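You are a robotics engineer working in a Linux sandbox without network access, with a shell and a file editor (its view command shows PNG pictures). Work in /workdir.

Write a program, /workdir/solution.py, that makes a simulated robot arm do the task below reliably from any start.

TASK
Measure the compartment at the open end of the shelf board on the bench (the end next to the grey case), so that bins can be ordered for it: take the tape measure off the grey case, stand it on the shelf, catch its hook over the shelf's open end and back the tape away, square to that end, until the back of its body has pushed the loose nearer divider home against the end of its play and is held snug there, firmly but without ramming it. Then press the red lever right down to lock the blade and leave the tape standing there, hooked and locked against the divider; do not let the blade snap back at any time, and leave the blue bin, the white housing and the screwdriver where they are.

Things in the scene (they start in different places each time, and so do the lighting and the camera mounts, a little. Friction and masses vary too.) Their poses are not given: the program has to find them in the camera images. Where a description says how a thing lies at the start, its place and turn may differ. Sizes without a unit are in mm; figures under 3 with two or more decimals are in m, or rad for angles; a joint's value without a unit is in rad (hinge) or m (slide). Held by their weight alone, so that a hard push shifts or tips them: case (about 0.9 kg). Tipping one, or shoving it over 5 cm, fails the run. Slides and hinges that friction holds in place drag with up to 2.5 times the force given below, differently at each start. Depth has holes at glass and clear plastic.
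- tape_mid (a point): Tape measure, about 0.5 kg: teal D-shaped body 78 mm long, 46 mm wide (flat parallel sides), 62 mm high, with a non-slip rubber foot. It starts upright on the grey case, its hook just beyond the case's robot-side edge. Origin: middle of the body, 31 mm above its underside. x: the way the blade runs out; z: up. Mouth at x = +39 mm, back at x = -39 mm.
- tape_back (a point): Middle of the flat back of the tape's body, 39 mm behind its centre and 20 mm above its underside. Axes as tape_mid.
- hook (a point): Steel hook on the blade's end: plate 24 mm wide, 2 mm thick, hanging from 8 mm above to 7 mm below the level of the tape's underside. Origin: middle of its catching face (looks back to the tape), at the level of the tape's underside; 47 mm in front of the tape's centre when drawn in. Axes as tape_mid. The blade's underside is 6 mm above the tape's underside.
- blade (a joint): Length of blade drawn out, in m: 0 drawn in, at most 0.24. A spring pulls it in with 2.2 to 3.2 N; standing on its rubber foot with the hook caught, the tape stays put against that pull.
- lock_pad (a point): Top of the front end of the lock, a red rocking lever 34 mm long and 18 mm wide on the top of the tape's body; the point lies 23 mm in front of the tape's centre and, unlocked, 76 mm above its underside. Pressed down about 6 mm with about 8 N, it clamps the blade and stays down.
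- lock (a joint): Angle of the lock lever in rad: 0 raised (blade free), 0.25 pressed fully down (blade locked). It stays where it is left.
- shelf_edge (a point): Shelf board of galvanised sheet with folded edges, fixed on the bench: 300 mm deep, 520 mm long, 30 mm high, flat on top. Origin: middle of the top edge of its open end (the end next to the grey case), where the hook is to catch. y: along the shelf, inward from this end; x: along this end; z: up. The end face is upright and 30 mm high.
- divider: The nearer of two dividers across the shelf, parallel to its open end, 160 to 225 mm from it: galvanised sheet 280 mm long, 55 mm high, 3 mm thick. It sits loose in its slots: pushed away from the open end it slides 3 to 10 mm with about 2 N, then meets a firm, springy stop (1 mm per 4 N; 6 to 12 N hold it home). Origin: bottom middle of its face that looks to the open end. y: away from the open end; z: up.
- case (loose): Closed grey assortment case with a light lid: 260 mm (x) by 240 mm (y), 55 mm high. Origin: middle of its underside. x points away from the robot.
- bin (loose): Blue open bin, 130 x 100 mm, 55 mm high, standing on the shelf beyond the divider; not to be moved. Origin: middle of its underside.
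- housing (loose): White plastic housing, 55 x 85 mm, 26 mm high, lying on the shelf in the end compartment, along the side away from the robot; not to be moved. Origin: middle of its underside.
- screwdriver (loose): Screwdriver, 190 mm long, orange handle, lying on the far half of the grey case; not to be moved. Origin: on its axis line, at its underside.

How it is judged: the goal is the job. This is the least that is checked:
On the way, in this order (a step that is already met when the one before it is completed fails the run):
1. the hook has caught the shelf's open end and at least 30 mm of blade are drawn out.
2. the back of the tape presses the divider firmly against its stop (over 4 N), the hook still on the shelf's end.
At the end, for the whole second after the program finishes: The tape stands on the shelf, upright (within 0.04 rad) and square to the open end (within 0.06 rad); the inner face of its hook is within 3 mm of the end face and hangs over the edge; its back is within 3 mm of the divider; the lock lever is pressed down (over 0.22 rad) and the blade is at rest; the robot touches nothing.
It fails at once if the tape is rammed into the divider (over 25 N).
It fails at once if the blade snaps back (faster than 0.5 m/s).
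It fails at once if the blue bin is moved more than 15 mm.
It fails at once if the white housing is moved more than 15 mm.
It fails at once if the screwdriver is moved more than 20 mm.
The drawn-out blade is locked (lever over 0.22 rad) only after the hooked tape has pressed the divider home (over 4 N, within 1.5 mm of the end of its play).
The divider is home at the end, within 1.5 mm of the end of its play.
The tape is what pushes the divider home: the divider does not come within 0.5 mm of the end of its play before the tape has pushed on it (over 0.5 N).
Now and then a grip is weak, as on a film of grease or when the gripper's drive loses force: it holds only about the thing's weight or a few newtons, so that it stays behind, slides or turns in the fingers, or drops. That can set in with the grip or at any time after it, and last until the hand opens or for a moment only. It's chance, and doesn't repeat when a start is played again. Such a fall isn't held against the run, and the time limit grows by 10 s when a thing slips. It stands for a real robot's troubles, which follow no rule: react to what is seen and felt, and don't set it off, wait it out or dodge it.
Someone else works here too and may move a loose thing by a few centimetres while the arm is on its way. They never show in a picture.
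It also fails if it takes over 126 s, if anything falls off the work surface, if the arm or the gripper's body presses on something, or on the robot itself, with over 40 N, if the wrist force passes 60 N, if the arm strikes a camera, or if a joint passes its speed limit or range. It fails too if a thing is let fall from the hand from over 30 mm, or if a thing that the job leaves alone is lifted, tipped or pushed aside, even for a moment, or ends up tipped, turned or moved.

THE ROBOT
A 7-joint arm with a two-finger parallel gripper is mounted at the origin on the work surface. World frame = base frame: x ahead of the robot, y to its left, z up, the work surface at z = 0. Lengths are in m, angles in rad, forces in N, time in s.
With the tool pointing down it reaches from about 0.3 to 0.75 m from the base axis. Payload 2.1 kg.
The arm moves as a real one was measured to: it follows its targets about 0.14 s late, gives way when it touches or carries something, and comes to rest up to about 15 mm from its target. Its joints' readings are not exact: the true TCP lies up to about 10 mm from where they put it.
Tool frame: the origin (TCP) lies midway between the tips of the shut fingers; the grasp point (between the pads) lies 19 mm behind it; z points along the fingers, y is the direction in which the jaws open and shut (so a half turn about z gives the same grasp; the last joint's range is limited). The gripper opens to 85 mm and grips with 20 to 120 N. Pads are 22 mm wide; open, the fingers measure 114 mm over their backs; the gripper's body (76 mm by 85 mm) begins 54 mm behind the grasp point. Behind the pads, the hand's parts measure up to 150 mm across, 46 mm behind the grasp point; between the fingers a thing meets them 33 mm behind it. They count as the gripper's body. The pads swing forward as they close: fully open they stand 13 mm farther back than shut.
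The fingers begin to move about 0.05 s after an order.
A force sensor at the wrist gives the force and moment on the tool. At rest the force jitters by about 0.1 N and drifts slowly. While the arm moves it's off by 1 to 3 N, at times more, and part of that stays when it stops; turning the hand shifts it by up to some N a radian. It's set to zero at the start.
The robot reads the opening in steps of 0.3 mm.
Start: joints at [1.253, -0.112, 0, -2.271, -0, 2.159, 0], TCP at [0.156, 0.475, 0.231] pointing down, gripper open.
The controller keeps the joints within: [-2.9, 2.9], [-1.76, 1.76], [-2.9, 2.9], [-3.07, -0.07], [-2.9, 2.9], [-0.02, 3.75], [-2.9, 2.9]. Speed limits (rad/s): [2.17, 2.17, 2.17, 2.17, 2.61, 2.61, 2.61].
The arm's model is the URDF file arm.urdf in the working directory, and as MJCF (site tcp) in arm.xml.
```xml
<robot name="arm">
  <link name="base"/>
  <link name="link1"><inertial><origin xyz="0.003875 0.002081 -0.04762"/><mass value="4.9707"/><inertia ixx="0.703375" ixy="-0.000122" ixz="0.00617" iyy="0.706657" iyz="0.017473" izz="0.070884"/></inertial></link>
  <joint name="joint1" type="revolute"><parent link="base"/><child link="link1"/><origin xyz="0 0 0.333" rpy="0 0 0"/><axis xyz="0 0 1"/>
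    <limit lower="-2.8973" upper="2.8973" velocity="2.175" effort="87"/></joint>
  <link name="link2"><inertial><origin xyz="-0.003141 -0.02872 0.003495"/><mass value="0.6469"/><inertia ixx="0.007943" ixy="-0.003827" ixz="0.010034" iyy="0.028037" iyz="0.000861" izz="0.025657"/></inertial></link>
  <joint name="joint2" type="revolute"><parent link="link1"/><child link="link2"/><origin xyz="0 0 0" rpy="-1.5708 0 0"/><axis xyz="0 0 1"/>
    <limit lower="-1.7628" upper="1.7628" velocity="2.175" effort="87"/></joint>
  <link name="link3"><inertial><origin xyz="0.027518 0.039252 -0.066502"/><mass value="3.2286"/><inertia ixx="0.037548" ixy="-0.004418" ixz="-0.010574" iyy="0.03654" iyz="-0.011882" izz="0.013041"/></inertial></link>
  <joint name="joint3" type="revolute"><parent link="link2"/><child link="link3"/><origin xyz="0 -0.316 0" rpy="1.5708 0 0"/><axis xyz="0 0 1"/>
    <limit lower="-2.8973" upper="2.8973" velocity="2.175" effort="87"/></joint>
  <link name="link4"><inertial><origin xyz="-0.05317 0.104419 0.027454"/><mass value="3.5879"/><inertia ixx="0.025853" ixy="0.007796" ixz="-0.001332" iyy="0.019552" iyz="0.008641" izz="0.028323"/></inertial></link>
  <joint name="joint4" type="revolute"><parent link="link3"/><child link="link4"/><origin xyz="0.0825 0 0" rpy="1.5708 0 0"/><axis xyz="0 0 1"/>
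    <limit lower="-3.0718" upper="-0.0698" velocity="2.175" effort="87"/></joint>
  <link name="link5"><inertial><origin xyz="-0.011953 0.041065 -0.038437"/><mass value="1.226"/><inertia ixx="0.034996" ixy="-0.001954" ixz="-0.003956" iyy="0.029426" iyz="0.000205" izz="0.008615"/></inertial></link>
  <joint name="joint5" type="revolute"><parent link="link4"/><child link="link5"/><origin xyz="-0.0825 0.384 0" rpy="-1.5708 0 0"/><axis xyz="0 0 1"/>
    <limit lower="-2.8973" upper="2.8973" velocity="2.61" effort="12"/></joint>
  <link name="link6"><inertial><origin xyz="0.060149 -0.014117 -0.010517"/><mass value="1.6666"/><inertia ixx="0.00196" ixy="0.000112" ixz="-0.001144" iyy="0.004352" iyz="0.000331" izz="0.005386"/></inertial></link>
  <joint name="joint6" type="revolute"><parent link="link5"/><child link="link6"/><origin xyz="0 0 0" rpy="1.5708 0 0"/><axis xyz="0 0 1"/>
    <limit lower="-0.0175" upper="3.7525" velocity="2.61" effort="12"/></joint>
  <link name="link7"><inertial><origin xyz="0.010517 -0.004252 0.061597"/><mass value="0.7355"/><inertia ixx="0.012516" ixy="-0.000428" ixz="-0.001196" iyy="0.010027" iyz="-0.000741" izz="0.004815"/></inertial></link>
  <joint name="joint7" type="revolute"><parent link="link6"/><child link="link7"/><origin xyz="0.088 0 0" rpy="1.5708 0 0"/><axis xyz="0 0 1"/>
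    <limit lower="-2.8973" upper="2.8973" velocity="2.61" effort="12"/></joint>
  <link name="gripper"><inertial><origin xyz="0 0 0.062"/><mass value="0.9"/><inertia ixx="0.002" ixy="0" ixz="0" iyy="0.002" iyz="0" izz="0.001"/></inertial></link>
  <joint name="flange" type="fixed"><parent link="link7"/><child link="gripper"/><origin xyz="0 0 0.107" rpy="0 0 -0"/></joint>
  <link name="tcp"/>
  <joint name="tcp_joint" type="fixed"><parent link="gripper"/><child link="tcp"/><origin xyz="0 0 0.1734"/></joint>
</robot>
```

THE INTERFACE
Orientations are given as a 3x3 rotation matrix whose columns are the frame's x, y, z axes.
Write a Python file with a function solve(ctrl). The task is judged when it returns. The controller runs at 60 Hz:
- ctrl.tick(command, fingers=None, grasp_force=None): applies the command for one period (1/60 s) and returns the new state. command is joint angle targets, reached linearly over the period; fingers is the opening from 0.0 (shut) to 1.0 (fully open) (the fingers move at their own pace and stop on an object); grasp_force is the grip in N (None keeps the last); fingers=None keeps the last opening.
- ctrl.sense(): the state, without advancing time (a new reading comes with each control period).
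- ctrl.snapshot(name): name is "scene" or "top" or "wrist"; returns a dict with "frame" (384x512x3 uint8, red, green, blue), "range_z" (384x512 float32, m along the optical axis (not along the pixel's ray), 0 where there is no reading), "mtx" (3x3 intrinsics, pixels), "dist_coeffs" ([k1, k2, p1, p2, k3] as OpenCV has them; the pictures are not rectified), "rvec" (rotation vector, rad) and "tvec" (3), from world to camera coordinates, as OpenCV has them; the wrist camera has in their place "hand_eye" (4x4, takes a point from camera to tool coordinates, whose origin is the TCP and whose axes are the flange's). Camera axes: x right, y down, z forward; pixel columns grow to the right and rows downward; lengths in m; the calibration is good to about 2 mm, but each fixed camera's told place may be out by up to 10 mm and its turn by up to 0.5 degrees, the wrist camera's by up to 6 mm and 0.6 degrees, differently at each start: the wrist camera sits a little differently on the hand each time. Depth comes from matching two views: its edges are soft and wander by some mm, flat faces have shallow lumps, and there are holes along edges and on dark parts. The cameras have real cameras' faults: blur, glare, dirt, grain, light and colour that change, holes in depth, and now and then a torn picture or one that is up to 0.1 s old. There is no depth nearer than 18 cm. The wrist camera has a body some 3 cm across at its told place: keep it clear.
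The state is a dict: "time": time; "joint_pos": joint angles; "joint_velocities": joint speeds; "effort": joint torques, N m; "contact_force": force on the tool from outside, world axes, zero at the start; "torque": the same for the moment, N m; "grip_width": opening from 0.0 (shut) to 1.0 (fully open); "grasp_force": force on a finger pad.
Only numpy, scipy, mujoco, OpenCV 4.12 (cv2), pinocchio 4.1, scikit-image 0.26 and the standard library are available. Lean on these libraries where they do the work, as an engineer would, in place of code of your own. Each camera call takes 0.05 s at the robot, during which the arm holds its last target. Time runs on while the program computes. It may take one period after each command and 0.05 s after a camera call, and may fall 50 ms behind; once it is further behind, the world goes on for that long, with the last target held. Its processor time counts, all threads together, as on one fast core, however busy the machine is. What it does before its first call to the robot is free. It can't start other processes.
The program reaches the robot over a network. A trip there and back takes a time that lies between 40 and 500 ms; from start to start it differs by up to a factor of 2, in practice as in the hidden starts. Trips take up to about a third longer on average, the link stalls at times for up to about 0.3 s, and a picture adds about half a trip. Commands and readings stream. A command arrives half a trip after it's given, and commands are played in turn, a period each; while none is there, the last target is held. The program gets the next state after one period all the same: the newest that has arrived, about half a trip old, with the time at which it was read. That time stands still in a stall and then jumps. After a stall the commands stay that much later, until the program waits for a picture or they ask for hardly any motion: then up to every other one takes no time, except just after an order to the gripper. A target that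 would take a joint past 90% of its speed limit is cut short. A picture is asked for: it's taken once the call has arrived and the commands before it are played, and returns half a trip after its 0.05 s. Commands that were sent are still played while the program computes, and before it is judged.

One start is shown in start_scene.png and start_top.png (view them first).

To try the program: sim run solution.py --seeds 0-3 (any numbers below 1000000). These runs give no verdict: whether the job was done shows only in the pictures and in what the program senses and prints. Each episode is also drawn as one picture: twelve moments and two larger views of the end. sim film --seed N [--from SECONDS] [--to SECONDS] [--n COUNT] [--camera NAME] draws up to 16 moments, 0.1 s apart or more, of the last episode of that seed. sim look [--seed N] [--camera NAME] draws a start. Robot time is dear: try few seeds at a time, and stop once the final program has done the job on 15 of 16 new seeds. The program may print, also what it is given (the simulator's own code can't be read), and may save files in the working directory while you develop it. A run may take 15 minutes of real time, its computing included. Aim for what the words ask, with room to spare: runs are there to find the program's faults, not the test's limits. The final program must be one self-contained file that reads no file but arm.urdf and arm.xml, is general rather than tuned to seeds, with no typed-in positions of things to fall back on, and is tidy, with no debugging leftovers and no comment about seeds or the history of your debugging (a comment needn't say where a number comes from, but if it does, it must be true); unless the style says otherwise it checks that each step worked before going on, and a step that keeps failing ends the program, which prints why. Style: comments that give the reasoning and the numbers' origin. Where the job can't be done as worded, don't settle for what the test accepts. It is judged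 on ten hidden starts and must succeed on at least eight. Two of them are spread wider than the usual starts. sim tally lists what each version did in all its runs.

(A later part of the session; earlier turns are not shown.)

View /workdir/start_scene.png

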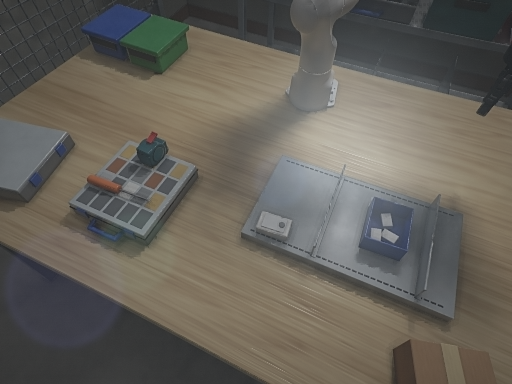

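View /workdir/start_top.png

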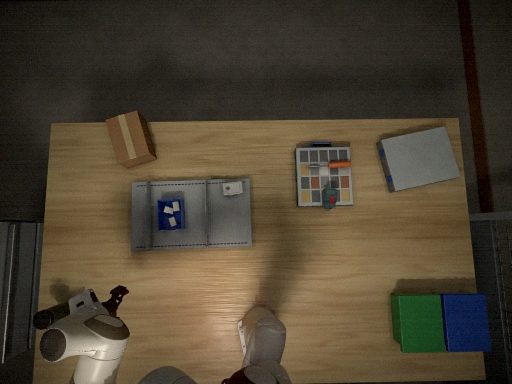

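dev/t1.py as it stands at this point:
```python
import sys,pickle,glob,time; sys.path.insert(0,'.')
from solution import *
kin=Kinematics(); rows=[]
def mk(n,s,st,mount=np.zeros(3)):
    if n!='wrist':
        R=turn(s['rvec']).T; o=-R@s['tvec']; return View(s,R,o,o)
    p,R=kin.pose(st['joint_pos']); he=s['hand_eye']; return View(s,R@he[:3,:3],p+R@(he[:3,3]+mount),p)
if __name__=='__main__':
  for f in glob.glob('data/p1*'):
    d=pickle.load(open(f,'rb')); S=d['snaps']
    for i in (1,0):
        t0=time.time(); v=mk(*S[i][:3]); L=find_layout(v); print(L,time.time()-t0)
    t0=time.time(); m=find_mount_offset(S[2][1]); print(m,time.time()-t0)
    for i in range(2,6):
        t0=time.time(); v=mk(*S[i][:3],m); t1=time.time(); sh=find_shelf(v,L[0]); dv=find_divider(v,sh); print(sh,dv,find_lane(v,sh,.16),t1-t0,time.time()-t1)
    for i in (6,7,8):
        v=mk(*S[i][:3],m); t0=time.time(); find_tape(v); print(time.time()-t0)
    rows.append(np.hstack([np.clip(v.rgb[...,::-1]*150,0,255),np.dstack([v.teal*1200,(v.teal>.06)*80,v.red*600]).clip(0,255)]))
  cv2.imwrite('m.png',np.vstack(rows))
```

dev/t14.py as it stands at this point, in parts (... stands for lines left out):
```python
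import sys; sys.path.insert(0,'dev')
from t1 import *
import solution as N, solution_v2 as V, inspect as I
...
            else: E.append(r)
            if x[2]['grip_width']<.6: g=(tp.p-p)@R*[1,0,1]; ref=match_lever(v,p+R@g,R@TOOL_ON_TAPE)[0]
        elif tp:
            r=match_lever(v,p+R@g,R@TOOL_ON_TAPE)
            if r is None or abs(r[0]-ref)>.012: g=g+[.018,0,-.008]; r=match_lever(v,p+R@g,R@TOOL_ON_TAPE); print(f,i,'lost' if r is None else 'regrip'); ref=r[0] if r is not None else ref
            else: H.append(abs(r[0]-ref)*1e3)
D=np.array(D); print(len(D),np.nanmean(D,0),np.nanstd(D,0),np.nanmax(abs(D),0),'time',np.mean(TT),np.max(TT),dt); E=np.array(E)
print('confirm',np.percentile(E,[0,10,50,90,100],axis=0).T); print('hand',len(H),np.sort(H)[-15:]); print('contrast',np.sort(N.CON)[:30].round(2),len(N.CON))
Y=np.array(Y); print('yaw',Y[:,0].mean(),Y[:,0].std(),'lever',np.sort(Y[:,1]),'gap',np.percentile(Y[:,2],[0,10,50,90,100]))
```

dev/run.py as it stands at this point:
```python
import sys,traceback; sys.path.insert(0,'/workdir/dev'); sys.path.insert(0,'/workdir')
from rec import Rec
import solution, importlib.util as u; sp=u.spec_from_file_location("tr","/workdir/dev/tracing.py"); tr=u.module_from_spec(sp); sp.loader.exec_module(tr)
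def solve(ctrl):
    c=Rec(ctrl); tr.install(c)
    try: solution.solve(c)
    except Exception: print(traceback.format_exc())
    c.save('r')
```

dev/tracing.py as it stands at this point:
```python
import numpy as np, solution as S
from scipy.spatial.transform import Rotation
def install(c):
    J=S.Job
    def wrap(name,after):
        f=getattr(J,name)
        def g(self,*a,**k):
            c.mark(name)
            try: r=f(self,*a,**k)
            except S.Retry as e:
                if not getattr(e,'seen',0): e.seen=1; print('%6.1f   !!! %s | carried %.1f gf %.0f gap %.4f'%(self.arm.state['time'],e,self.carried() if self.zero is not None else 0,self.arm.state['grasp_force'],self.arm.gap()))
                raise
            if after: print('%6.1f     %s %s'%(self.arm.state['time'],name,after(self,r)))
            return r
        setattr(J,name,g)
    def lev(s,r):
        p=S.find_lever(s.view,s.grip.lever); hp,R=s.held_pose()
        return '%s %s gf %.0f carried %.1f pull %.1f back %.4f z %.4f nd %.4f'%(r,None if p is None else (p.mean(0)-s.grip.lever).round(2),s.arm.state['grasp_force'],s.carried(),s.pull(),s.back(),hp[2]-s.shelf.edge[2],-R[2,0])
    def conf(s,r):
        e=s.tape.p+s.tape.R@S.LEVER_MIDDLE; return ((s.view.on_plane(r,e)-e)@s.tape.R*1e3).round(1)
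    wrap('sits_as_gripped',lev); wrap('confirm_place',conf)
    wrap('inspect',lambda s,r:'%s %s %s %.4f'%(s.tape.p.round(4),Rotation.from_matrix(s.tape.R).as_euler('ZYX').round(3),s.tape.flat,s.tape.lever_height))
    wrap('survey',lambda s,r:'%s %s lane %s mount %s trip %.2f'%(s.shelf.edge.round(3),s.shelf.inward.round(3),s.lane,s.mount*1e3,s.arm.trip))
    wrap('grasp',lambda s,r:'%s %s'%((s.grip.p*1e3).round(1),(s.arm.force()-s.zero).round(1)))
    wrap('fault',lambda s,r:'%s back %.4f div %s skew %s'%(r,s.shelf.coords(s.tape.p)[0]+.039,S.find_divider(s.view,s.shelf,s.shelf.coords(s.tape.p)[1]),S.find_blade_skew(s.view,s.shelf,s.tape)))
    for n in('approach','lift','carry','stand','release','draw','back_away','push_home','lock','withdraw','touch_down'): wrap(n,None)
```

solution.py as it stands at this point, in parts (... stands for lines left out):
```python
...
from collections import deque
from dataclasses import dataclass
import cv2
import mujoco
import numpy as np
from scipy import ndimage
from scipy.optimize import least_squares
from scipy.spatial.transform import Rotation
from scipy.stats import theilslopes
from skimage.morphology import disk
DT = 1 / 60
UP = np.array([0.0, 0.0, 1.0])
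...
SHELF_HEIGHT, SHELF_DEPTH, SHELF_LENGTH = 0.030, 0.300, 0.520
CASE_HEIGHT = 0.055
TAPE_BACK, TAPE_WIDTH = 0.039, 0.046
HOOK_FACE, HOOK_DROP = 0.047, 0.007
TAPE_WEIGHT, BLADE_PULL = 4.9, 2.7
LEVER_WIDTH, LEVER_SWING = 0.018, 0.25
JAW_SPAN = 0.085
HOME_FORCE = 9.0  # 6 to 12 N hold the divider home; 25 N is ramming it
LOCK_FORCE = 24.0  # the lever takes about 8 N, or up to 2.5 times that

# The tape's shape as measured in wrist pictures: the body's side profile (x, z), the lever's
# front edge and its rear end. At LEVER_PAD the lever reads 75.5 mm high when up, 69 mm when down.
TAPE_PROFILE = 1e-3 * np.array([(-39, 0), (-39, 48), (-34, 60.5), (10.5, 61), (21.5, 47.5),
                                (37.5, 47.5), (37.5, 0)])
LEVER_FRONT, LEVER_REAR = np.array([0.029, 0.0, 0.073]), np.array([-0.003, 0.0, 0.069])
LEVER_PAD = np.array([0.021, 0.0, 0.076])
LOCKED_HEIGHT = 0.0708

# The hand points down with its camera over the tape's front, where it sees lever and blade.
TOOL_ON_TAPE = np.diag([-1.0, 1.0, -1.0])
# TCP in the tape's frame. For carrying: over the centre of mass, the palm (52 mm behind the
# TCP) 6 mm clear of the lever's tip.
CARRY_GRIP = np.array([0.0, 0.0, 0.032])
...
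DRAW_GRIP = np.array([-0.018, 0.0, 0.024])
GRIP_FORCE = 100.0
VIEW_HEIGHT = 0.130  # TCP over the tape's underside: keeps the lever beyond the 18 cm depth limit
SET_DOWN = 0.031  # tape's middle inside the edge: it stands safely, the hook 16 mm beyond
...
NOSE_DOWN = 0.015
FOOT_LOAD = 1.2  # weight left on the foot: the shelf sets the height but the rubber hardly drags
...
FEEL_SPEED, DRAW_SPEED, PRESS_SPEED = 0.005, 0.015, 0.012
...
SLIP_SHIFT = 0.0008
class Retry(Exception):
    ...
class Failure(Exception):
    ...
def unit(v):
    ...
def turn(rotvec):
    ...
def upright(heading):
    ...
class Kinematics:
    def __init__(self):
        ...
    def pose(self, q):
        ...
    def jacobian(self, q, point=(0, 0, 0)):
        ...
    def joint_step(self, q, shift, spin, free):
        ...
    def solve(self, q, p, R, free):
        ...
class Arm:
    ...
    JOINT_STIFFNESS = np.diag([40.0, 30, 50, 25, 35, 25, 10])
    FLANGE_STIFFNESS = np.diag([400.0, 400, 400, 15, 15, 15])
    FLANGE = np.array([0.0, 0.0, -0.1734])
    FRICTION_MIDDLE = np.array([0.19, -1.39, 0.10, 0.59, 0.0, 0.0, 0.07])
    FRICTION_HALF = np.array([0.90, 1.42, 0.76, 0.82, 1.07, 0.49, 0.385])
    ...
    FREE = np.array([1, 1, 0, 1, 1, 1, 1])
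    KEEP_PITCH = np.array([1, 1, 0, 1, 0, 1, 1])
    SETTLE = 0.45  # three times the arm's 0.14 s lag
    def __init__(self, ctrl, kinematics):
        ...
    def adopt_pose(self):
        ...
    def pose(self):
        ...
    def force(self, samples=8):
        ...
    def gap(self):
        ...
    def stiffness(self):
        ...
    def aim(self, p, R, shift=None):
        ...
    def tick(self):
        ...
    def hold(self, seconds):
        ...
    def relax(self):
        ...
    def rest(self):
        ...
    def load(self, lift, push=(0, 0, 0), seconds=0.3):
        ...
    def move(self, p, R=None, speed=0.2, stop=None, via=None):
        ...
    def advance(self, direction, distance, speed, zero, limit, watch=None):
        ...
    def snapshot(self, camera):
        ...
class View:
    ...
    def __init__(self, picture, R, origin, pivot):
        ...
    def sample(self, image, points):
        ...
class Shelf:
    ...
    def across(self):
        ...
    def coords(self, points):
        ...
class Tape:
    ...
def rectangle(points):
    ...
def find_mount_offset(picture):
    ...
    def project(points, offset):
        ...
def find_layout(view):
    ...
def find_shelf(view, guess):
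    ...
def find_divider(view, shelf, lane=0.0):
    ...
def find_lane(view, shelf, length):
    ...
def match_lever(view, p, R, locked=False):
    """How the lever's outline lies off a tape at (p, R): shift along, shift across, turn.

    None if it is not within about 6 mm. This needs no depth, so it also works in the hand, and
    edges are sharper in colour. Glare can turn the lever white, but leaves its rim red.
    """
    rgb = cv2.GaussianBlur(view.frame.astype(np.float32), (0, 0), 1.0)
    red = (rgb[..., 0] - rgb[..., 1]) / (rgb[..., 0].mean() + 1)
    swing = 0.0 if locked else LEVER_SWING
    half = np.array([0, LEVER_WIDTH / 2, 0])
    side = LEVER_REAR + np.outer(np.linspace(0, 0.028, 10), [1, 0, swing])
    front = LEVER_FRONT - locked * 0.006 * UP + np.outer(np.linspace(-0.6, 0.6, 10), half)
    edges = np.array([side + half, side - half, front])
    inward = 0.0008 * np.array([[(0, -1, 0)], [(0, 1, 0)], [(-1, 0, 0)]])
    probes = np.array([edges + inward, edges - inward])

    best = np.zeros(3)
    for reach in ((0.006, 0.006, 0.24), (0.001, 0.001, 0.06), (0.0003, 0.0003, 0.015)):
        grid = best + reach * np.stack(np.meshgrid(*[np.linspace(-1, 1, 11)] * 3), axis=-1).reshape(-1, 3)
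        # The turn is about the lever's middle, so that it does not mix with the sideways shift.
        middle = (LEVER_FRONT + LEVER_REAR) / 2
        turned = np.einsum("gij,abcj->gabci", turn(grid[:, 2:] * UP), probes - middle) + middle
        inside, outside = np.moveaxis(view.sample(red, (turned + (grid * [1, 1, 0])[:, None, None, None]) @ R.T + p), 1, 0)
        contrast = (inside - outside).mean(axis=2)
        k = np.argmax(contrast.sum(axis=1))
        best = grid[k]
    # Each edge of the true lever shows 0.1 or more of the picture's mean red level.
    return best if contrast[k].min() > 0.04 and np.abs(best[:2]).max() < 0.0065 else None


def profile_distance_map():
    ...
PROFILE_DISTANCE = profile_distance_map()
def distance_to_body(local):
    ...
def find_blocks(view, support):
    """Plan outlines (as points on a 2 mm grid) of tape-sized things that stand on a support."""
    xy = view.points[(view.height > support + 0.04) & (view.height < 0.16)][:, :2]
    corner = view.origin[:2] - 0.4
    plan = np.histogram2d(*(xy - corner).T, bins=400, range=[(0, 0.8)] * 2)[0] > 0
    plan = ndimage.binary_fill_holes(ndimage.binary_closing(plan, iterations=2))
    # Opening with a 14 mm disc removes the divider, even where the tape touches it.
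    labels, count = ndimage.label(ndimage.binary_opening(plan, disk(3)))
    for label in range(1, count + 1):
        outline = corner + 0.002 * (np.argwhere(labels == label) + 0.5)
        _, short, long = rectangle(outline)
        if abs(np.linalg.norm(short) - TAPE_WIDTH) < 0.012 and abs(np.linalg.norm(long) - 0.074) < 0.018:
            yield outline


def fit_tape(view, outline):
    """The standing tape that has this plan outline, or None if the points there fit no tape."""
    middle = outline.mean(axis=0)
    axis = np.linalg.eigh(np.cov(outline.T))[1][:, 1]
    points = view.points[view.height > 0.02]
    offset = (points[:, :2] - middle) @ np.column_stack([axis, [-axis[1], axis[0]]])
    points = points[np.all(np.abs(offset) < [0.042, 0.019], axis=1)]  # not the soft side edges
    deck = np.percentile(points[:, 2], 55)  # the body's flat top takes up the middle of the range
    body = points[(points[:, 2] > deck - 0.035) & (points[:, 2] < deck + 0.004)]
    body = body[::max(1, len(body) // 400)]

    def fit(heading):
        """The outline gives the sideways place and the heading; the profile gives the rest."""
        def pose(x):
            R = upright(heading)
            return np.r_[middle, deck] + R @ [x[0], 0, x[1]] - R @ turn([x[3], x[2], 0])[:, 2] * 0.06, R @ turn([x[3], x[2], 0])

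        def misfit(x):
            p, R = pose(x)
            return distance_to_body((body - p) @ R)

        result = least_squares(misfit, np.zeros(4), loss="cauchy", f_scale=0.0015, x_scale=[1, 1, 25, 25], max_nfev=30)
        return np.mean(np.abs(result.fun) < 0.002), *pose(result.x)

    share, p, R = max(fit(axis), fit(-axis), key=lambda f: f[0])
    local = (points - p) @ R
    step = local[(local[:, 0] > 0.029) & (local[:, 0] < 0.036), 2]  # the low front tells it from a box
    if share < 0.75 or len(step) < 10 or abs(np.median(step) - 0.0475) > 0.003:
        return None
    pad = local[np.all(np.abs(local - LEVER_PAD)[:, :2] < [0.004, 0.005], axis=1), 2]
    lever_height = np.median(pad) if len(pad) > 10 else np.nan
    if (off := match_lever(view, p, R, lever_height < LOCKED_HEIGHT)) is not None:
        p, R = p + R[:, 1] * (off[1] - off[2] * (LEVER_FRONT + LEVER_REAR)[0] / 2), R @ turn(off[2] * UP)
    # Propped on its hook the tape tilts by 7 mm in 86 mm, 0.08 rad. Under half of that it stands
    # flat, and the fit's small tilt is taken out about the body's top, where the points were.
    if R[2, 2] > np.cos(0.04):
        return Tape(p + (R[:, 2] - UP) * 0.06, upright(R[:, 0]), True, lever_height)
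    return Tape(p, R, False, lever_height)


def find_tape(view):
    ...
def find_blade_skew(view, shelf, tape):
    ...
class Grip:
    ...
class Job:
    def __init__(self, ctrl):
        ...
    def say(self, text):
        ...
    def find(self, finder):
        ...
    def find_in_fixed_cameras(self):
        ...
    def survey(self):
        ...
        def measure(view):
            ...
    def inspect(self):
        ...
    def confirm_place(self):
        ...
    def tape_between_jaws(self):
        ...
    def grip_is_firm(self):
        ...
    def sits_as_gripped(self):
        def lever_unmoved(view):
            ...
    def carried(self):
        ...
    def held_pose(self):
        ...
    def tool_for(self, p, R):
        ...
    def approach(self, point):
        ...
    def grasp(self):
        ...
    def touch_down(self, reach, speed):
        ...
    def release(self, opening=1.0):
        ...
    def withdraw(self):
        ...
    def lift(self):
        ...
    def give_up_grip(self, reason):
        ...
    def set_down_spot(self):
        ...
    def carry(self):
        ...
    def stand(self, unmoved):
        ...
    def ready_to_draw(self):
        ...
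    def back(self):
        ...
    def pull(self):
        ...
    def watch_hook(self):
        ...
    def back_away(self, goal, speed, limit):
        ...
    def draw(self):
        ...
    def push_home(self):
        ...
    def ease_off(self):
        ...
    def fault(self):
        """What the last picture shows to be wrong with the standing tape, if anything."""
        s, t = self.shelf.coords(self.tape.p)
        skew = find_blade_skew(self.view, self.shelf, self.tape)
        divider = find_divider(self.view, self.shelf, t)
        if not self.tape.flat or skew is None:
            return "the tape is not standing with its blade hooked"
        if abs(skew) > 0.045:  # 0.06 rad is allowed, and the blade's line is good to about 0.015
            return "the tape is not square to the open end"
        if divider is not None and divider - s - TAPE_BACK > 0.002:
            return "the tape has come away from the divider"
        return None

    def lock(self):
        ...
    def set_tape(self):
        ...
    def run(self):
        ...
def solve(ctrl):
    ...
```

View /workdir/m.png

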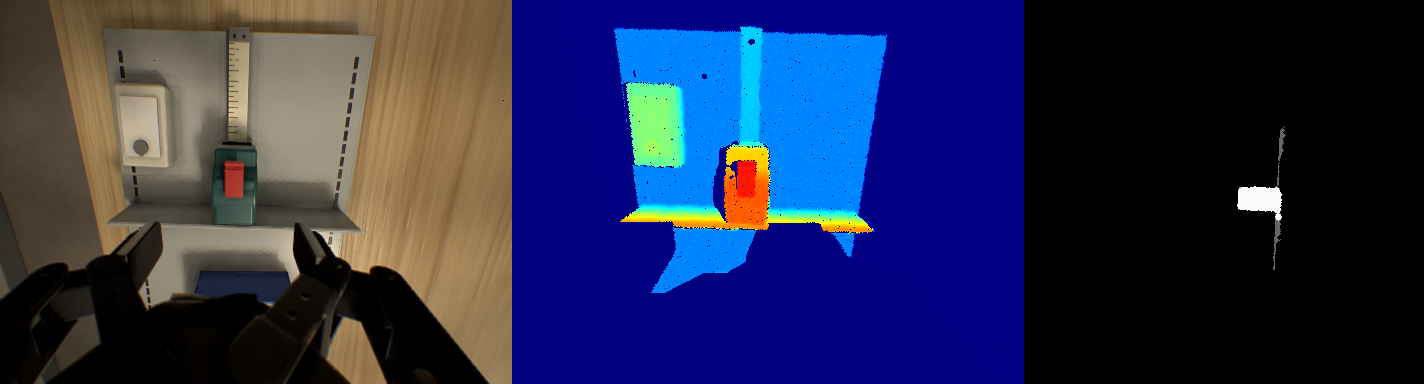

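```bash
cd /workdir && python - <<'E'
s=open('solution.py').read()
s=s.replace("""    # Opening with a 14 mm disc removes the divider, even where the tape touches it.
    labels, count = ndimage.label(ndimage.binary_opening(plan, disk(3)))""","""    # A disc of half the tape's width removes the divider, which soft depth makes up to 15 mm thick.
    labels, count = ndimage.label(ndimage.binary_opening(plan, disk(5)))""")
s=s.replace("""            R = upright(heading)
            return np.r_[middle, deck] + R @ [x[0], 0, x[1]] - R @ turn([x[3], x[2], 0])[:, 2] * 0.06, R @ turn([x[3], x[2], 0])
""","""            along, up, pitch, roll = x
            R = level @ turn([roll, pitch, 0])
            return np.r_[middle, deck] + level @ [along, 0, up] - R[:, 2] * TAPE_DECK, R
""")
s=s.replace('''gives the rest."""
        def pose''','''gives the rest."""
        level = upright(heading)

        def pose''')
s=s.replace("(R[:, 2] - UP) * 0.06,","(R[:, 2] - UP) * TAPE_DECK,")
s=s.replace("LEVER_FRONT, LEVER_REAR = np","TAPE_DECK = TAPE_PROFILE[:, 1].max()\nLEVER_FRONT, LEVER_REAR = np")
open('solution.py','w').write(s)
s=open('dev/t14.py').read()
s=s.replace("np.sort(N.CON)[:30].round(2)","np.sort([c for c in N.CON if c>.015])[:40].round(2)")
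open('dev/t14.py','w').write(s)
s=open('dev/tracing.py').read()
s=s.replace("p=S.find_lever(s.view,s.grip.lever); hp,R=s.held_pose()","hp,R=s.held_pose(); p=S.match_lever(s.view,hp,R)").replace("(p.mean(0)-s.grip.lever).round(2)","round((p[0]-s.grip.lever_shift)*1e3,2)")
s=s.replace("e=s.tape.p+s.tape.R@S.LEVER_MIDDLE; return ((s.view.on_plane(r,e)-e)@s.tape.R*1e3).round(1)","return ''")
s=s.replace("wrap('confirm_place',conf)","wrap('confirm_place',None)")
open('dev/tracing.py','w').write(s)
E
python dev/t14.py 2>&1 | grep -v -e lost -e regrip
```

```text
old/r_12766198.pkl 3 new (array([ 0.394 , -0.3509,  0.0527]), True, np.float64(0.07532872634001228)) old None
old/r_12766198.pkl 4 new (array([ 0.3938, -0.3508,  0.0527]), True, np.float64(0.07570242115766065)) old None
old/r_14313863.pkl 11 new (array([0.5047, 0.0545, 0.0288]), True, nan) old None
old/r_14313863.pkl 12 new (array([0.5045, 0.0547, 0.0288]), True, np.float64(0.07505772991878415)) old None
old/s_12943047.pkl 13 new None old [ 0.4782 -0.1087  0.014 ]
80 [ 0.0551 -0.3012  0.1208  0.      0.0001 -0.0022 -0.3134] [0.8311 0.4154 0.0757 0.0003 0.0007 0.0219 0.5598] [2.0104 1.3635 0.2849 0.0024 0.0059 0.1505 3.2899] time 0.12519696023729113 0.2537040710449219 0.04011893272399902
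confirm [[-0.0011 -0.0007 -0.0002  0.0005  0.0011]
 [-0.0009 -0.0005 -0.0001  0.0003  0.0005]
 [-0.03   -0.0111  0.      0.009   0.012 ]]
hand 102 [0.44 0.44 0.44 0.46 1.08 1.08 6.   6.   6.06 6.06 6.72 6.88 6.88 6.88 6.88]
contrast [0.02 0.02 0.02 0.02 0.04 0.09 0.09 0.1  0.11 0.11 0.13 0.14 0.14 0.14 0.16 0.16 0.2  0.2  0.2  0.2  0.2  0.21 0.21 0.21 0.21 0.22 0.22 0.23 0.24 0.24 0.24 0.24 0.24 0.26 0.27 0.27 0.27 0.27 0.27
 0.27] 440
yaw 0.0022159116387314784 0.00936621723905413 lever [0.0686 0.0686 0.0686 0.0687 0.0688 0.0688 0.0688 0.0688 0.0689 0.0689 0.0689 0.069  0.069  0.069  0.069  0.069  0.0692 0.0746 0.0747 0.0749 0.075  0.075  0.075  0.075  0.075  0.0751 0.0751 0.0751
 0.0752 0.0752 0.0752 0.0753 0.0753 0.0753 0.0756 0.0756 0.0757] gap [-0.0357 -0.0003  0.0004  0.0011  0.0014]
```

```bash
cd /workdir && sed -i 's/^            elif a: D.append(\(.*\))$/            elif a:\n                D.append(\1)\n                if abs(D[-1][5])>.03 or abs(D[-1][6])>1.2: print("OUT",f,i,D[-1],a.lever_height,b.lever_height,a.flat,b.flat); OUT.append(v.frame[...,::-1])/' dev/t14.py && sed -i 's/^D=\[\];/OUT=[];D=[];/' dev/t14.py && echo "cv2.imwrite('m.png',np.hstack(OUT[:4]))" >> dev/t14.py && python dev/t14.py 2>&1 | grep OUT
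```

```text
OUT old/r_12075339.pkl 3 [ 1.6202 -0.1901  0.1342  0.      0.     -0.013  -1.6257] 0.0737703812825419 0.07539608187739794 True True
OUT old/r_12075339.pkl 11 [-0.8519 -0.8005  0.1751  0.      0.      0.0349 -0.5794] 0.07520374764755727 0.07578314660254298 True True
OUT old/r_12165170.pkl 3 [ 1.5411 -1.3635  0.1064  0.      0.     -0.012  -1.2189] 0.0740386974111222 0.07525764172788726 True True
OUT old/r_12673636.pkl 3 [ 0.8114 -0.8998  0.2576  0.      0.      0.034  -0.9496] 0.0744570090266298 0.07540658699529779 True True
OUT old/r_12766198.pkl 5 [ 0.4265 -0.7035  0.1545  0.      0.     -0.1505 -0.0072] 0.07589566286384175 0.07590281657719197 True True
OUT old/r_15909421.pkl 3 [ 1.1224 -1.0877  0.1065  0.      0.      0.0082 -1.8402] 0.07371916504802555 0.07555937375200913 True True
OUT old/r_1791173.pkl 11 [-1.3302 -0.43    0.2106  0.      0.     -0.0313 -1.122 ] 0.07492007738262196 0.07604203690539435 True True
OUT old/r_7920073.pkl 3 [ 1.7327 -0.4223  0.0635  0.      0.     -0.0038 -3.2899] 0.07220311677102029 0.07549299696296817 True True
OUT old/s_1440222.pkl 8 [ 0.7664 -0.0076  0.0215  0.      0.      0.0365  0.2975] 0.07574567610519939 0.07544821301310425 True True
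OUT old/s_16042892.pkl 3 [ 1.2898 -0.308   0.0966  0.      0.     -0.0004 -1.5013] 0.07389478996942946 0.07539610867562221 True True
OUT old/s_9898477.pkl 3 [ 1.0805 -0.4665  0.076   0.      0.      0.0105 -1.5256] 0.07358709770547214 0.07511273154877834 True True
```

```bash
cd /workdir && cat > dev/t16.py <<'E'
import sys; sys.path.insert(0,'dev')
from t1 import *
import solution as N
np.set_printoptions(precision=4,suppress=True,linewidth=200)
A=[];im=[]
for f in sorted(glob.glob('old/[rs]_*')+glob.glob('data/[rs]_*')):
    S=pickle.load(open(f,'rb'))['snaps']; m=find_mount_offset(S[1][1])
    for i,x in enumerate(S):
        if i<3 or x[0]!='wrist' or x[2]['grip_width']<.9: continue
        p,R=kin.pose(x[2]['joint_pos'])
        if p[2]<.15: continue
        v=mk(*x[:3],m); a=find_tape(v)
        if not a: continue
        loc=(v.points[v.height>.02]-a.p)@a.R
        r=[]
        for lo,hi,pc in((.017,.025,50),(.017,.025,80),(.014,.022,50),(.012,.022,75),(.010,.03,85)):
            z=loc[(loc[:,0]>lo)&(loc[:,0]<hi)&(abs(loc[:,1])<.005),2]; r.append(np.percentile(z,pc) if len(z)>10 else np.nan)
        off=match_lever(v,a.p,a.R,a.lever_height<LOCKED_HEIGHT)
        A.append([i,a.p[2],*r,np.nan if off is None else off[0]])
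        if f.endswith('7920073.pkl') and i==3 or f.endswith('12766198.pkl') and i==5 or f.endswith('15909421.pkl') and i==3:
            im.append(np.vstack([v.frame[...,::-1],cv2.applyColorMap(((v.height-.09)*6000).clip(0,255).astype('uint8'),cv2.COLORMAP_JET)])); print(f,A[-1],Rotation.from_matrix(a.R).as_euler('ZYX'))
A=np.array(A); dn=A[:,2]<.0708
for k in range(2,7): print(k,'down',np.nanpercentile(A[dn,k],[0,50,100]),'up',np.nanpercentile(A[~dn,k],[0,10,50,100]))
case=A[:,1]>.045
for n,s in(('case',case),('shelf up',~case&~dn),('down',dn)): print(n,s.sum(),np.nanpercentile(A[s,-1],[0,10,50,90,100]),np.isnan(A[s,-1]).sum())
cv2.imwrite('m.png',np.hstack(im))
E
python dev/t16.py
```

View /workdir/m.png

```text
old/r_12766198.pkl [5, np.float64(0.0522729339014087), np.float64(0.07578504415526682), np.float64(0.07720795148419833), np.float64(0.07495451150088406), np.float64(0.07537487457468145), np.float64(0.07770509956528407), np.float64(-0.0006599999999999999)] [-3.0158  0.      0.    ]
old/r_15909421.pkl [3, np.float64(0.05320728027104806), np.float64(0.07600361371563717), np.float64(0.07786326552504155), np.float64(0.07477272255399013), np.float64(0.07538444548612676), np.float64(0.07745609198757077), np.float64(-0.001879999999999999)] [-2.9703  0.      0.    ]
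old/r_7920073.pkl [3, np.float64(0.05276792466814515), np.float64(0.07580670614350862), np.float64(0.0778134442830605), np.float64(0.07509774137054885), np.float64(0.07556088789384682), np.float64(0.0773210098519242), np.float64(-0.0013999999999999996)] [-2.6933  0.      0.    ]
2 down [0.0685 0.0689 0.0691] up [0.0745 0.0749 0.0754 0.0761]
3 down [0.0692 0.0696 0.0701] up [0.0753 0.0757 0.0766 0.0779]
4 down [0.0683 0.0686 0.0688] up [0.0731 0.0738 0.0745 0.0755]
5 down [0.0686 0.069  0.0694] up [0.0737 0.0746 0.0751 0.0762]
6 down [0.0695 0.07   0.0704] up [0.0761 0.0767 0.0772 0.0779]
case 42 [-0.002  -0.0014 -0.0007 -0.0003  0.0001] 0
shelf up 36 [-0.0009 -0.0009  0.0004  0.0012  0.0015] 2
down 20 [0.0012 0.0015 0.0021 0.0024 0.0031] 0
```

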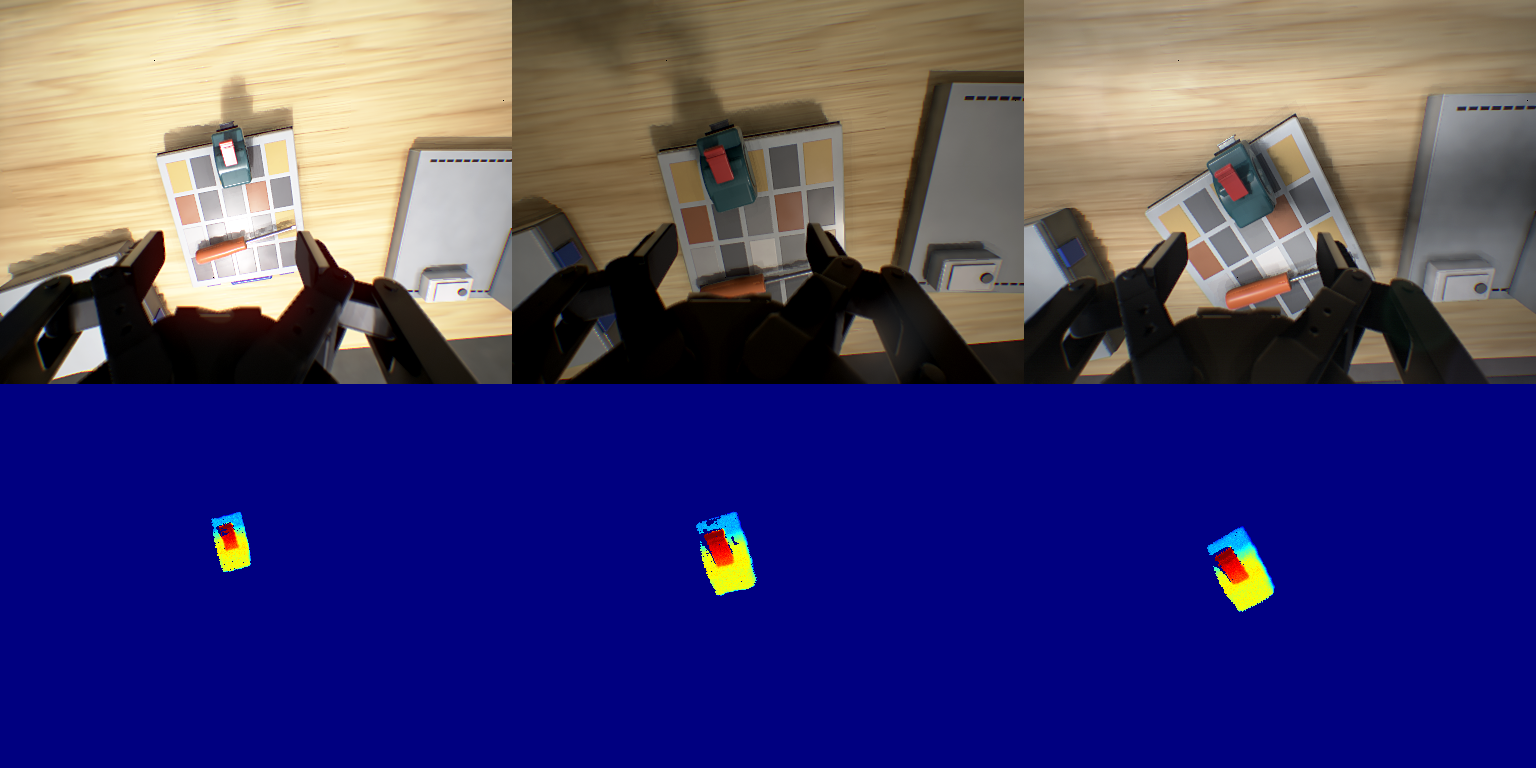

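```bash
cd /workdir && python - <<'E'
s=open('solution.py').read()
s=s.replace("lever_height = np.median(pad) if len(pad) > 10 else np.nan","lever_height = np.percentile(pad, 80) if len(pad) > 10 else np.nan  # some points are of its sides")
s=s.replace("LOCKED_HEIGHT = 0.0708","LOCKED_HEIGHT = 0.0713")
s=s.replace("At LEVER_PAD the lever reads 75.5 mm high when up, 69 mm when down.","At LEVER_PAD the lever reads 76 mm high when up, 69.5 mm when down.")
s=s.replace("""    # Each edge of the true lever shows 0.1 or more of the picture's mean red level.""","""    # In wrist pictures the lever's weakest edge steps by 0.09 or more of the mean red level.""")
s=s.replace("""        if divider is not None and divider - s - TAPE_BACK > 0.002:
""","""        if divider is not None and divider - s - TAPE_BACK > 0.0015:  # half of the 3 mm allowed
""")
open('solution.py','w').write(s)
E
python dev/t14.py 2>&1 | grep -v -e lost -e regrip -e OUT | tail -5; sim run dev/run.py --seeds 24,23,2,18 2>&1 | tail -150
```

```text
hand 102 [0.44 0.44 0.44 0.46 1.08 1.08 6.   6.   6.06 6.06 6.72 6.88 6.88 6.88 6.88]
contrast [0.02 0.02 0.02 0.02 0.04 0.09 0.09 0.1  0.11 0.11 0.13 0.14 0.14 0.14 0.16 0.16 0.2  0.2  0.2  0.2  0.2  0.21 0.21 0.21 0.21 0.22 0.22 0.23 0.24 0.24 0.24 0.24 0.24 0.26 0.27 0.27 0.27 0.27 0.27
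 0.27] 440
yaw 0.0022159116387314784 0.00936621723905413 lever [0.0692 0.0694 0.0694 0.0694 0.0694 0.0694 0.0695 0.0695 0.0695 0.0696 0.0696 0.0697 0.0697 0.0698 0.0698 0.0698 0.0702 0.0755 0.0756 0.0757 0.0757 0.0758 0.0758 0.0759 0.0759 0.0759 0.0759 0.076
 0.0761 0.0761 0.0761 0.0763 0.0764 0.0765 0.0765 0.0767 0.0769] gap [-0.0357 -0.0003  0.0004  0.0011  0.0014]
seed 24: ran (75.56 s, 1.23 s of it while the program computed)
  peaks (forces smoothed over 0.04 s; joint_speed as a share of its limit): {'wrist_N': 23.78, 'joint_speed': 0.53}
  printed:
       3.7 s  the divider stands 191 mm from the open end
       3.7     survey [0.505 0.023 0.029] [-0.002  1.     0.   ] lane 0.0 mount [ 3.25 -4.25 -1.  ] trip 0.35
       6.8     inspect [ 0.4359 -0.2786  0.0535] [3.003 0.    0.   ] True 0.0768
      12.5   !!! the jaws hold 45 mm with 21 N | carried -1.6 gf 21 gap 0.0454
      16.5     inspect [ 0.4352 -0.2783  0.0535] [3.001 0.    0.   ] True 0.0766
      16.5 s  the jaws hold 45 mm with 21 N; gripping it anew
      22.4     grasp [-0.8  0.  32.1] [-1.   0.2  1. ]
      24.3     sits_as_gripped True 0.06 gf 103 carried 5.6 pull -0.2 back -0.2624 z 0.0455 nd -0.0019
      30.3     sits_as_gripped True 0.0 gf 103 carried 6.2 pull 1.3 back 0.0711 z 0.0448 nd 0.0021
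      34.2 s  the tape stands on the shelf
      39.0     grasp [-20.1  -0.   24.4] [-3.   0.4  3.5]
      45.0     sits_as_gripped True 0.0 gf 102 carried 4.2 pull 2.6 back 0.1216 z 0.0005 nd 0.0162
      50.6     sits_as_gripped True -0.08 gf 102 carried 4.3 pull 3.1 back 0.1870 z 0.0005 nd 0.0184
      50.6 s  hooked and drawn; blade and foot drag with 3.1 N
      58.2     sits_as_gripped True 0.0 gf 102 carried 4.4 pull 12.0 back 0.2037 z 0.0006 nd 0.0185
      58.2 s  the divider is home with 8.9 N
      63.7     inspect [0.5019 0.1854 0.029 ] [-1.544  0.     0.   ] True 0.0756
      63.7     fault None back 0.2016 div 0.20112383922282245 skew -0.005254232763586964
      70.8 s  pressed the lever with 24 N
      73.9     inspect [0.502  0.1856 0.0285] [-1.552  0.     0.   ] True 0.0698
      73.9     fault None back 0.2018 div 0.20111721908360167 skew 0.0018335246108853185
      73.9 s  done: hooked and locked; by the camera the compartment is 202 mm long
    saved data/r_6695853.pkl
seed 23: ran (72.37 s, 1.17 s of it while the program computed)
  peaks (forces smoothed over 0.04 s; joint_speed as a share of its limit): {'wrist_N': 24.62, 'joint_speed': 0.55}
  printed:
       4.4 s  the divider stands 209 mm from the open end
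       4.4     survey [ 0.585 -0.041  0.027] [0.117 0.993 0.   ] lane 0.0 mount [-2.75  0.75  5.5 ] trip 0.44
       7.8     inspect [ 0.3938 -0.3509  0.0527] [-3.026  0.     0.   ] True 0.0767
      14.1     grasp [-0.2 -0.  32.4] [-0.3  0.1  0.3]
      16.3     sits_as_gripped True 0.0 gf 102 carried 6.3 pull 0.1 back -0.2919 z 0.0464 nd -0.0017
      23.2     sits_as_gripped True 0.0 gf 102 carried 6.4 pull -5.0 back 0.0706 z 0.0449 nd 0.0054
      27.3 s  the tape stands on the shelf
      32.6     grasp [-20.  -0.  24.] [-3.1  0.4  2.7]
      38.8     sits_as_gripped True 0.0 gf 102 carried 4.8 pull 2.4 back 0.1215 z 0.0007 nd 0.0152
      45.9     sits_as_gripped True 0.0 gf 102 carried 5.0 pull 3.0 back 0.2041 z 0.0007 nd 0.0168
      45.9 s  hooked and drawn; blade and foot drag with 3.0 N
      53.6     sits_as_gripped True 0.06 gf 102 carried 4.3 pull 11.5 back 0.2198 z 0.0008 nd 0.0160
      53.6 s  the divider is home with 8.5 N
      59.6     inspect [0.605  0.1362 0.028 ] [-1.688  0.     0.   ] True 0.0762
      59.6     fault None back 0.2169 div 0.21729413951792007 skew 0.009240997765771492
      67.3 s  pressed the lever with 24 N
      70.6     inspect [0.6051 0.1367 0.0277] [-1.689  0.     0.   ] True 0.0696
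      70.6     fault None back 0.2174 div 0.21727664276701983 skew 0.007551957369584587
      70.6 s  done: hooked and locked; by the camera the compartment is 217 mm long
    saved data/r_2478697.pkl
seed 2: ran (66.89 s, 1.01 s of it while the program computed)
  peaks (forces smoothed over 0.04 s; joint_speed as a share of its limit): {'wrist_N': 23.96, 'joint_speed': 0.59}
  printed:
       4.1 s  the divider stands 199 mm from the open end
       4.1     survey [ 0.562 -0.138  0.03 ] [0.131 0.991 0.   ] lane 0.0 mount [-5.75  1.   -0.25] trip 0.36
       7.3     inspect [ 0.5064 -0.2896  0.0544] [3.096 0.    0.   ] True 0.0765
      13.1     grasp [-0.4 -0.  31.6] [-2.5  0.7  2.8]
      15.1     sits_as_gripped True 0.0 gf 103 carried 6.4 pull 0.3 back -0.1189 z 0.0431 nd -0.0031
      19.9     sits_as_gripped True 0.0 gf 103 carried 6.1 pull -0.7 back 0.0725 z 0.0413 nd 0.0065
      23.8 s  the tape stands on the shelf
      28.7     grasp [-19.8   0.   24. ] [-2.9  0.4  2.8]
      34.7     sits_as_gripped True 0.04 gf 102 carried 4.4 pull 2.3 back 0.1220 z 0.0004 nd 0.0147
      40.8     sits_as_gripped True -0.02 gf 102 carried 4.7 pull 2.5 back 0.1950 z 0.0005 nd 0.0153
      40.8 s  hooked and drawn; blade and foot drag with 2.5 N
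      49.0     sits_as_gripped True 0.04 gf 102 carried 4.7 pull 11.2 back 0.2129 z 0.0006 nd 0.0149
      49.0 s  the divider is home with 8.7 N
      54.5     inspect [0.5832 0.0301 0.0298] [-1.697  0.     0.   ] True 0.0761
      54.5     fault None back 0.2097 div 0.20973063091382926 skew 0.0037906359332008123
      62.0 s  pressed the lever with 24 N
      65.2     inspect [0.5836 0.0311 0.0296] [-1.706  0.     0.   ] True 0.0696
      65.2     fault None back 0.2107 div 0.20971886458422367 skew 0.0031938462646197725
      65.2 s  done: hooked and locked; by the camera the compartment is 211 mm long
    saved data/r_13729046.pkl
seed 18: ran (66.58 s, 1.3 s of it while the program computed)
  peaks (forces smoothed over 0.04 s; joint_speed as a share of its limit): {'wrist_N': 24.15, 'joint_speed': 0.52}
  printed:
       4.0 s  the divider stands 194 mm from the open end
       4.0     survey [ 0.568 -0.033  0.03 ] [0.13  0.991 0.   ] lane 0.0 mount [-4.75  1.25  4.25] trip 0.38
       7.3     inspect [ 0.5225 -0.2583  0.0547] [-3.008  0.     0.   ] True 0.0764
      13.2     grasp [-0.4 -0.  31.9] [-2.4  0.8  1.3]
      15.2     sits_as_gripped True -0.02 gf 102 carried 5.5 pull -0.5 back -0.1911 z 0.0424 nd -0.0026
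      20.4     sits_as_gripped True -0.02 gf 103 carried 6.2 pull 1.3 back 0.0703 z 0.0401 nd 0.0019
      24.1 s  the tape stands on the shelf
      28.9     grasp [-20.   0.  24.] [-3.   1.3  2.8]
      35.0     sits_as_gripped True -0.02 gf 102 carried 3.5 pull 3.1 back 0.1211 z 0.0003 nd 0.0162
      40.9     sits_as_gripped True -0.02 gf 102 carried 3.7 pull 3.4 back 0.1890 z 0.0002 nd 0.0170
      40.9 s  hooked and drawn; blade and foot drag with 3.4 N
      48.4     sits_as_gripped True -0.02 gf 102 carried 3.5 pull 12.0 back 0.2043 z 0.0003 nd 0.0170
      48.4 s  the divider is home with 8.6 N
      54.0     inspect [0.587  0.1269 0.0302] [-1.689  0.     0.   ] True 0.0763
      54.0     fault None back 0.2011 div 0.20085049111049155 skew -0.0010877637743702746
      61.6 s  pressed the lever with 24 N
      64.9     inspect [0.5875 0.1282 0.0299] [-1.711  0.     0.   ] True 0.0696
      64.9     fault None back 0.2025 div 0.2010684263556155 skew -0.0007008851459541015
      64.9 s  done: hooked and locked; by the camera the compartment is 203 mm long
    saved data/r_3943722.pkl
seed 2 drawn, picture: /workdir/pics/film_37_2.png
seed 18 drawn, picture: /workdir/pics/film_37_18.png
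seed 23 drawn, picture: /workdir/pics/film_37_23.png
seed 24 drawn, picture: /workdir/pics/film_37_24.png
4 run
```

View /workdir/pics/film_37_24.png

```bash
cd /workdir && cat dev/runslip.py dev/scen.json dev/weak.py; sim --help
```

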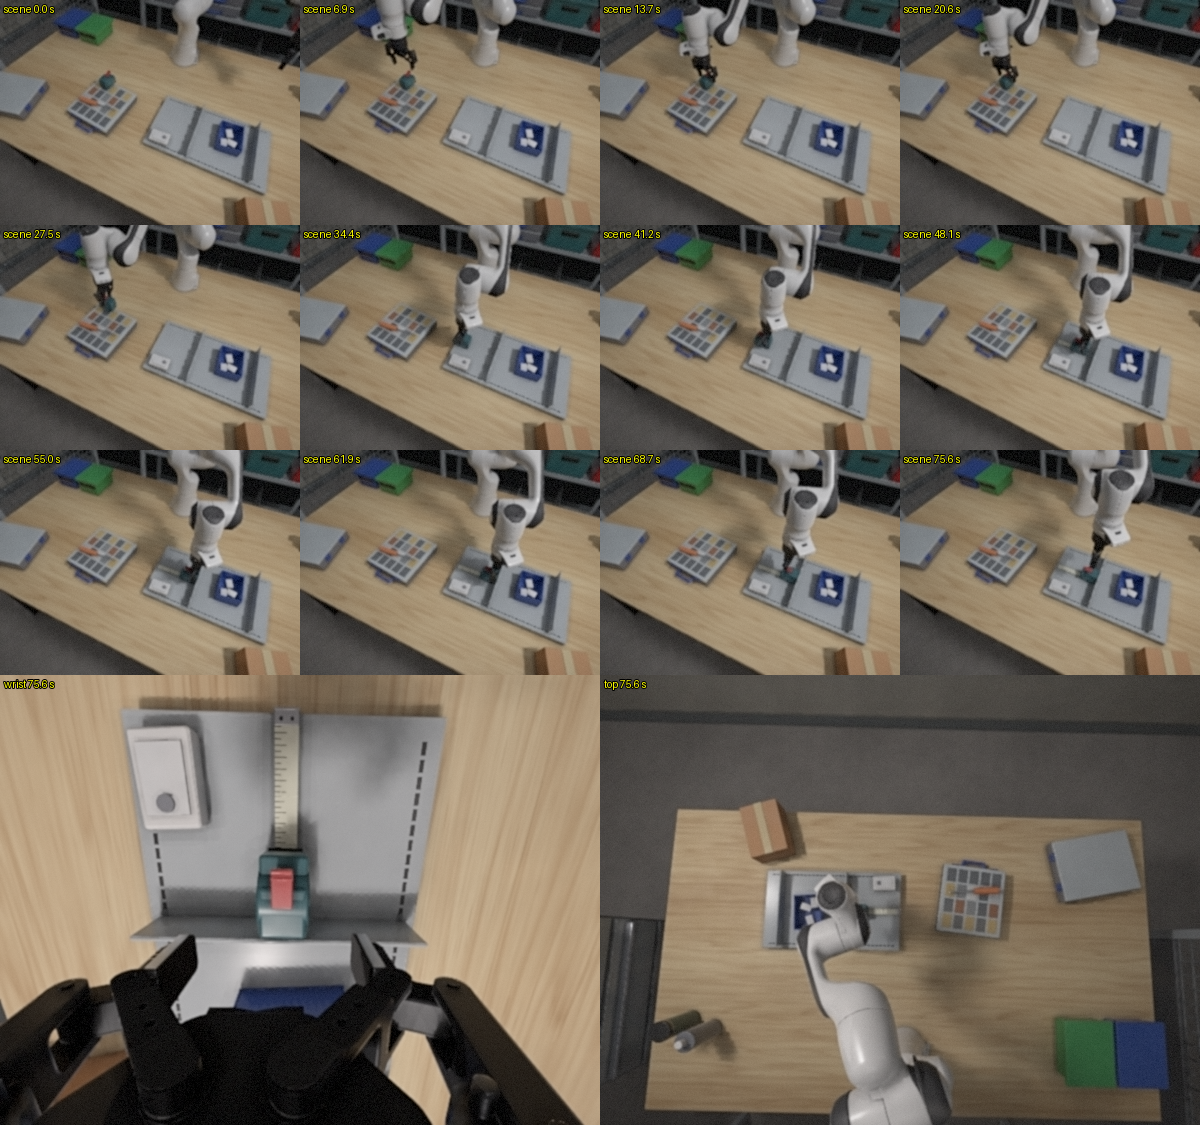

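```text
import sys,traceback,os,json; sys.path.insert(0,'/workdir/dev'); sys.path.insert(0,'/workdir')
from rec import Rec
import solution, importlib.util as u; sp=u.spec_from_file_location("tr","/workdir/dev/tracing.py"); tr=u.module_from_spec(sp); sp.loader.exec_module(tr)
def pick():
    for i,s in enumerate(json.load(open('/workdir/dev/scen.json'))):
        try: os.mkdir('/workdir/dev/locks/%d'%i); return s
        except FileExistsError: pass
class Slip(Rec):
    at=None; weak=False; good=None; left=0
    def tick(s,q,fingers=None,grasp_force=None):
        if s.at is not None and len(s.ticks)>=s.at: s.at=None; s.weak=True; s.good=s.c.sense(); print('   EMULATED SLIP at',s.good['time'])
        if s.weak:
            s.left-=1
            if fingers>.9 or s.left==0: s.weak=False; s.fake=50 if s.left==0 else 0
            else: fingers=s.open
        s.fake=getattr(s,'fake',0)-1
        return s.hide(super().tick(q,fingers,grasp_force))
    def hide(s,st): return dict(st,grip_width=s.good['grip_width'],grasp_force=s.good['grasp_force']) if s.weak or getattr(s,'fake',0)>0 else st
    def sense(s): return s.hide(s.c.sense())
def solve(ctrl):
    name,nth,off,dur=sc=pick(); print('SCENARIO',sc)
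    c=Slip(ctrl); tr.install(c); c.left=dur; c.open=.545; f=getattr(solution.Job,name); n=[0]
    def g(*a,**k):
        n[0]+=1
        if n[0]==nth: c.at=len(c.ticks)+off
        return f(*a,**k)
    setattr(solution.Job,name,g)
    try: solution.solve(c)
    except Exception: print(traceback.format_exc())
    c.save('s')
[["carry",1,60,-1],["carry",1,205,-1],["back_away",2,150,-1],["back_away",3,200,-1]]
import mujoco,numpy as np,itertools
from multiprocessing import Pool
# planar toy model: x = direction of drawing, the tape's nose points to -x
def run(a):
    gx,tcp,v,C,L0,muh,pull,dur=a; W=5.4
    zc=(tcp+.0035+.0605)/2; hh=(.0605-tcp-.0035)/2
    xml=f'''<mujoco><option timestep="0.001" cone="elliptic" impratio="10" integrator="implicitfast"/><default><geom solref="0.004 1" solimp="0.95 0.99 0.001" contype="0" conaffinity="0"/></default><worldbody>
    <geom name="shelf" type="box" size=".26 .15 .015" pos=".26 0 -.015"/>
    <body name="tape" pos="{.047+L0} 0 .0005"><freejoint/><geom name="b" type="box" size=".037 .023 .0305" pos="0 0 .0305" mass=".53"/>
      <body pos="-.047 0 0"><joint name="bl" type="slide" axis="-1 0 0" range="0 .24" damping="2" armature=".05"/><geom name="h" type="box" size=".001 .012 .0075" pos="-.001 0 .0005" mass=".02"/><site name="hk" pos="0 0 -.007"/></body></body>
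    <body pos="{.047+L0-gx} 0 {zc}" gravcomp="1"><joint name="x" type="slide" axis="1 0 0" damping="75" armature="5"/><joint name="z" type="slide" axis="0 0 1" damping="75" armature="5" frictionloss="0.6"/><geom size=".01" mass=".1"/>
      <body pos="0 .026 0" gravcomp="1"><joint name="f1" type="slide" axis="0 -1 0" damping="30" armature=".2"/><geom name="p1" type="box" size=".009 .003 {hh-.001}" mass=".02"/></body>
      <body pos="0 -.026 0" gravcomp="1"><joint name="f2" type="slide" axis="0 1 0" damping="30" armature=".2"/><geom name="p2" type="box" size=".009 .003 {hh-.001}" mass=".02"/></body></body></worldbody>
    <equality><joint joint1="f1" joint2="f2" solref="0.003 1"/></equality>
    <contact><pair geom1="p1" geom2="b" friction="1 1" solref="0.004 1"/><pair geom1="p2" geom2="b" friction="1 1" solref="0.004 1"/><pair geom1="shelf" geom2="b" friction="1.2 1.2" solref="0.004 1"/><pair geom1="shelf" geom2="h" friction="{muh} {muh}" solref="0.004 1"/></contact></mujoco>'''
    m=mujoco.MjModel.from_xml_string(xml); d=mujoco.MjData(m); d.qpos[7]=L0
    t0=1.3; trip=None; lead=0; low=1; lift=W-1.2; fz=0
    for i in range(5000):
        t=i*.001; g=50 if not t0<t<t0+dur else C/2
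        if trip is None or t<trip+.65: lead+=v*.001*(t>.8)
        else: lift=max(lift-.015,-3)
        fx=565*(lead-d.qpos[8])+pull; Fz=-600*d.qpos[9]+lift
        d.qfrc_applied[6:]=[-pull,fx,Fz,g,g]; mujoco.mj_step(m,d)
        fz+=(Fz-fz)*.01
        if trip is None and t>t0 and (d.qpos[9]>.0015 or fx-75*d.qvel[7]>pull+3.5): trip=t
        if t>t0: low=min(low,-d.site_xpos[0,2])
        if t>t0+2.5 and trip is None: break
    return low*1e3
if __name__=='__main__':
  with Pool(4) as P:
    for gx,tcp,v in((0,.032,.025),(0,.032,.012),(-.015,.025,.025),(-.015,.025,.015),(-.02,.024,.025),(-.02,.024,.015)):
        Cs=(2,3,4,5,6,7,8,10); G=list(itertools.product(Cs,(.005,.04,.1),(.25,.5),(2.3,3.1),(9,.3)))
        r=np.array(P.map(run,[(gx,tcp,v,*g) for g in G])).reshape(len(Cs),-1)
        print(gx,tcp,v,'hook lost (of 24) per C',dict(zip(Cs,(r<.3).sum(1).tolist())),'worst depth',r.min(1).round(1))
usage: sim [-h] {run,look,film,tally} ...

positional arguments:
  {run,look,film,tally}

options:
  -h, --help            show this help message and exit
```

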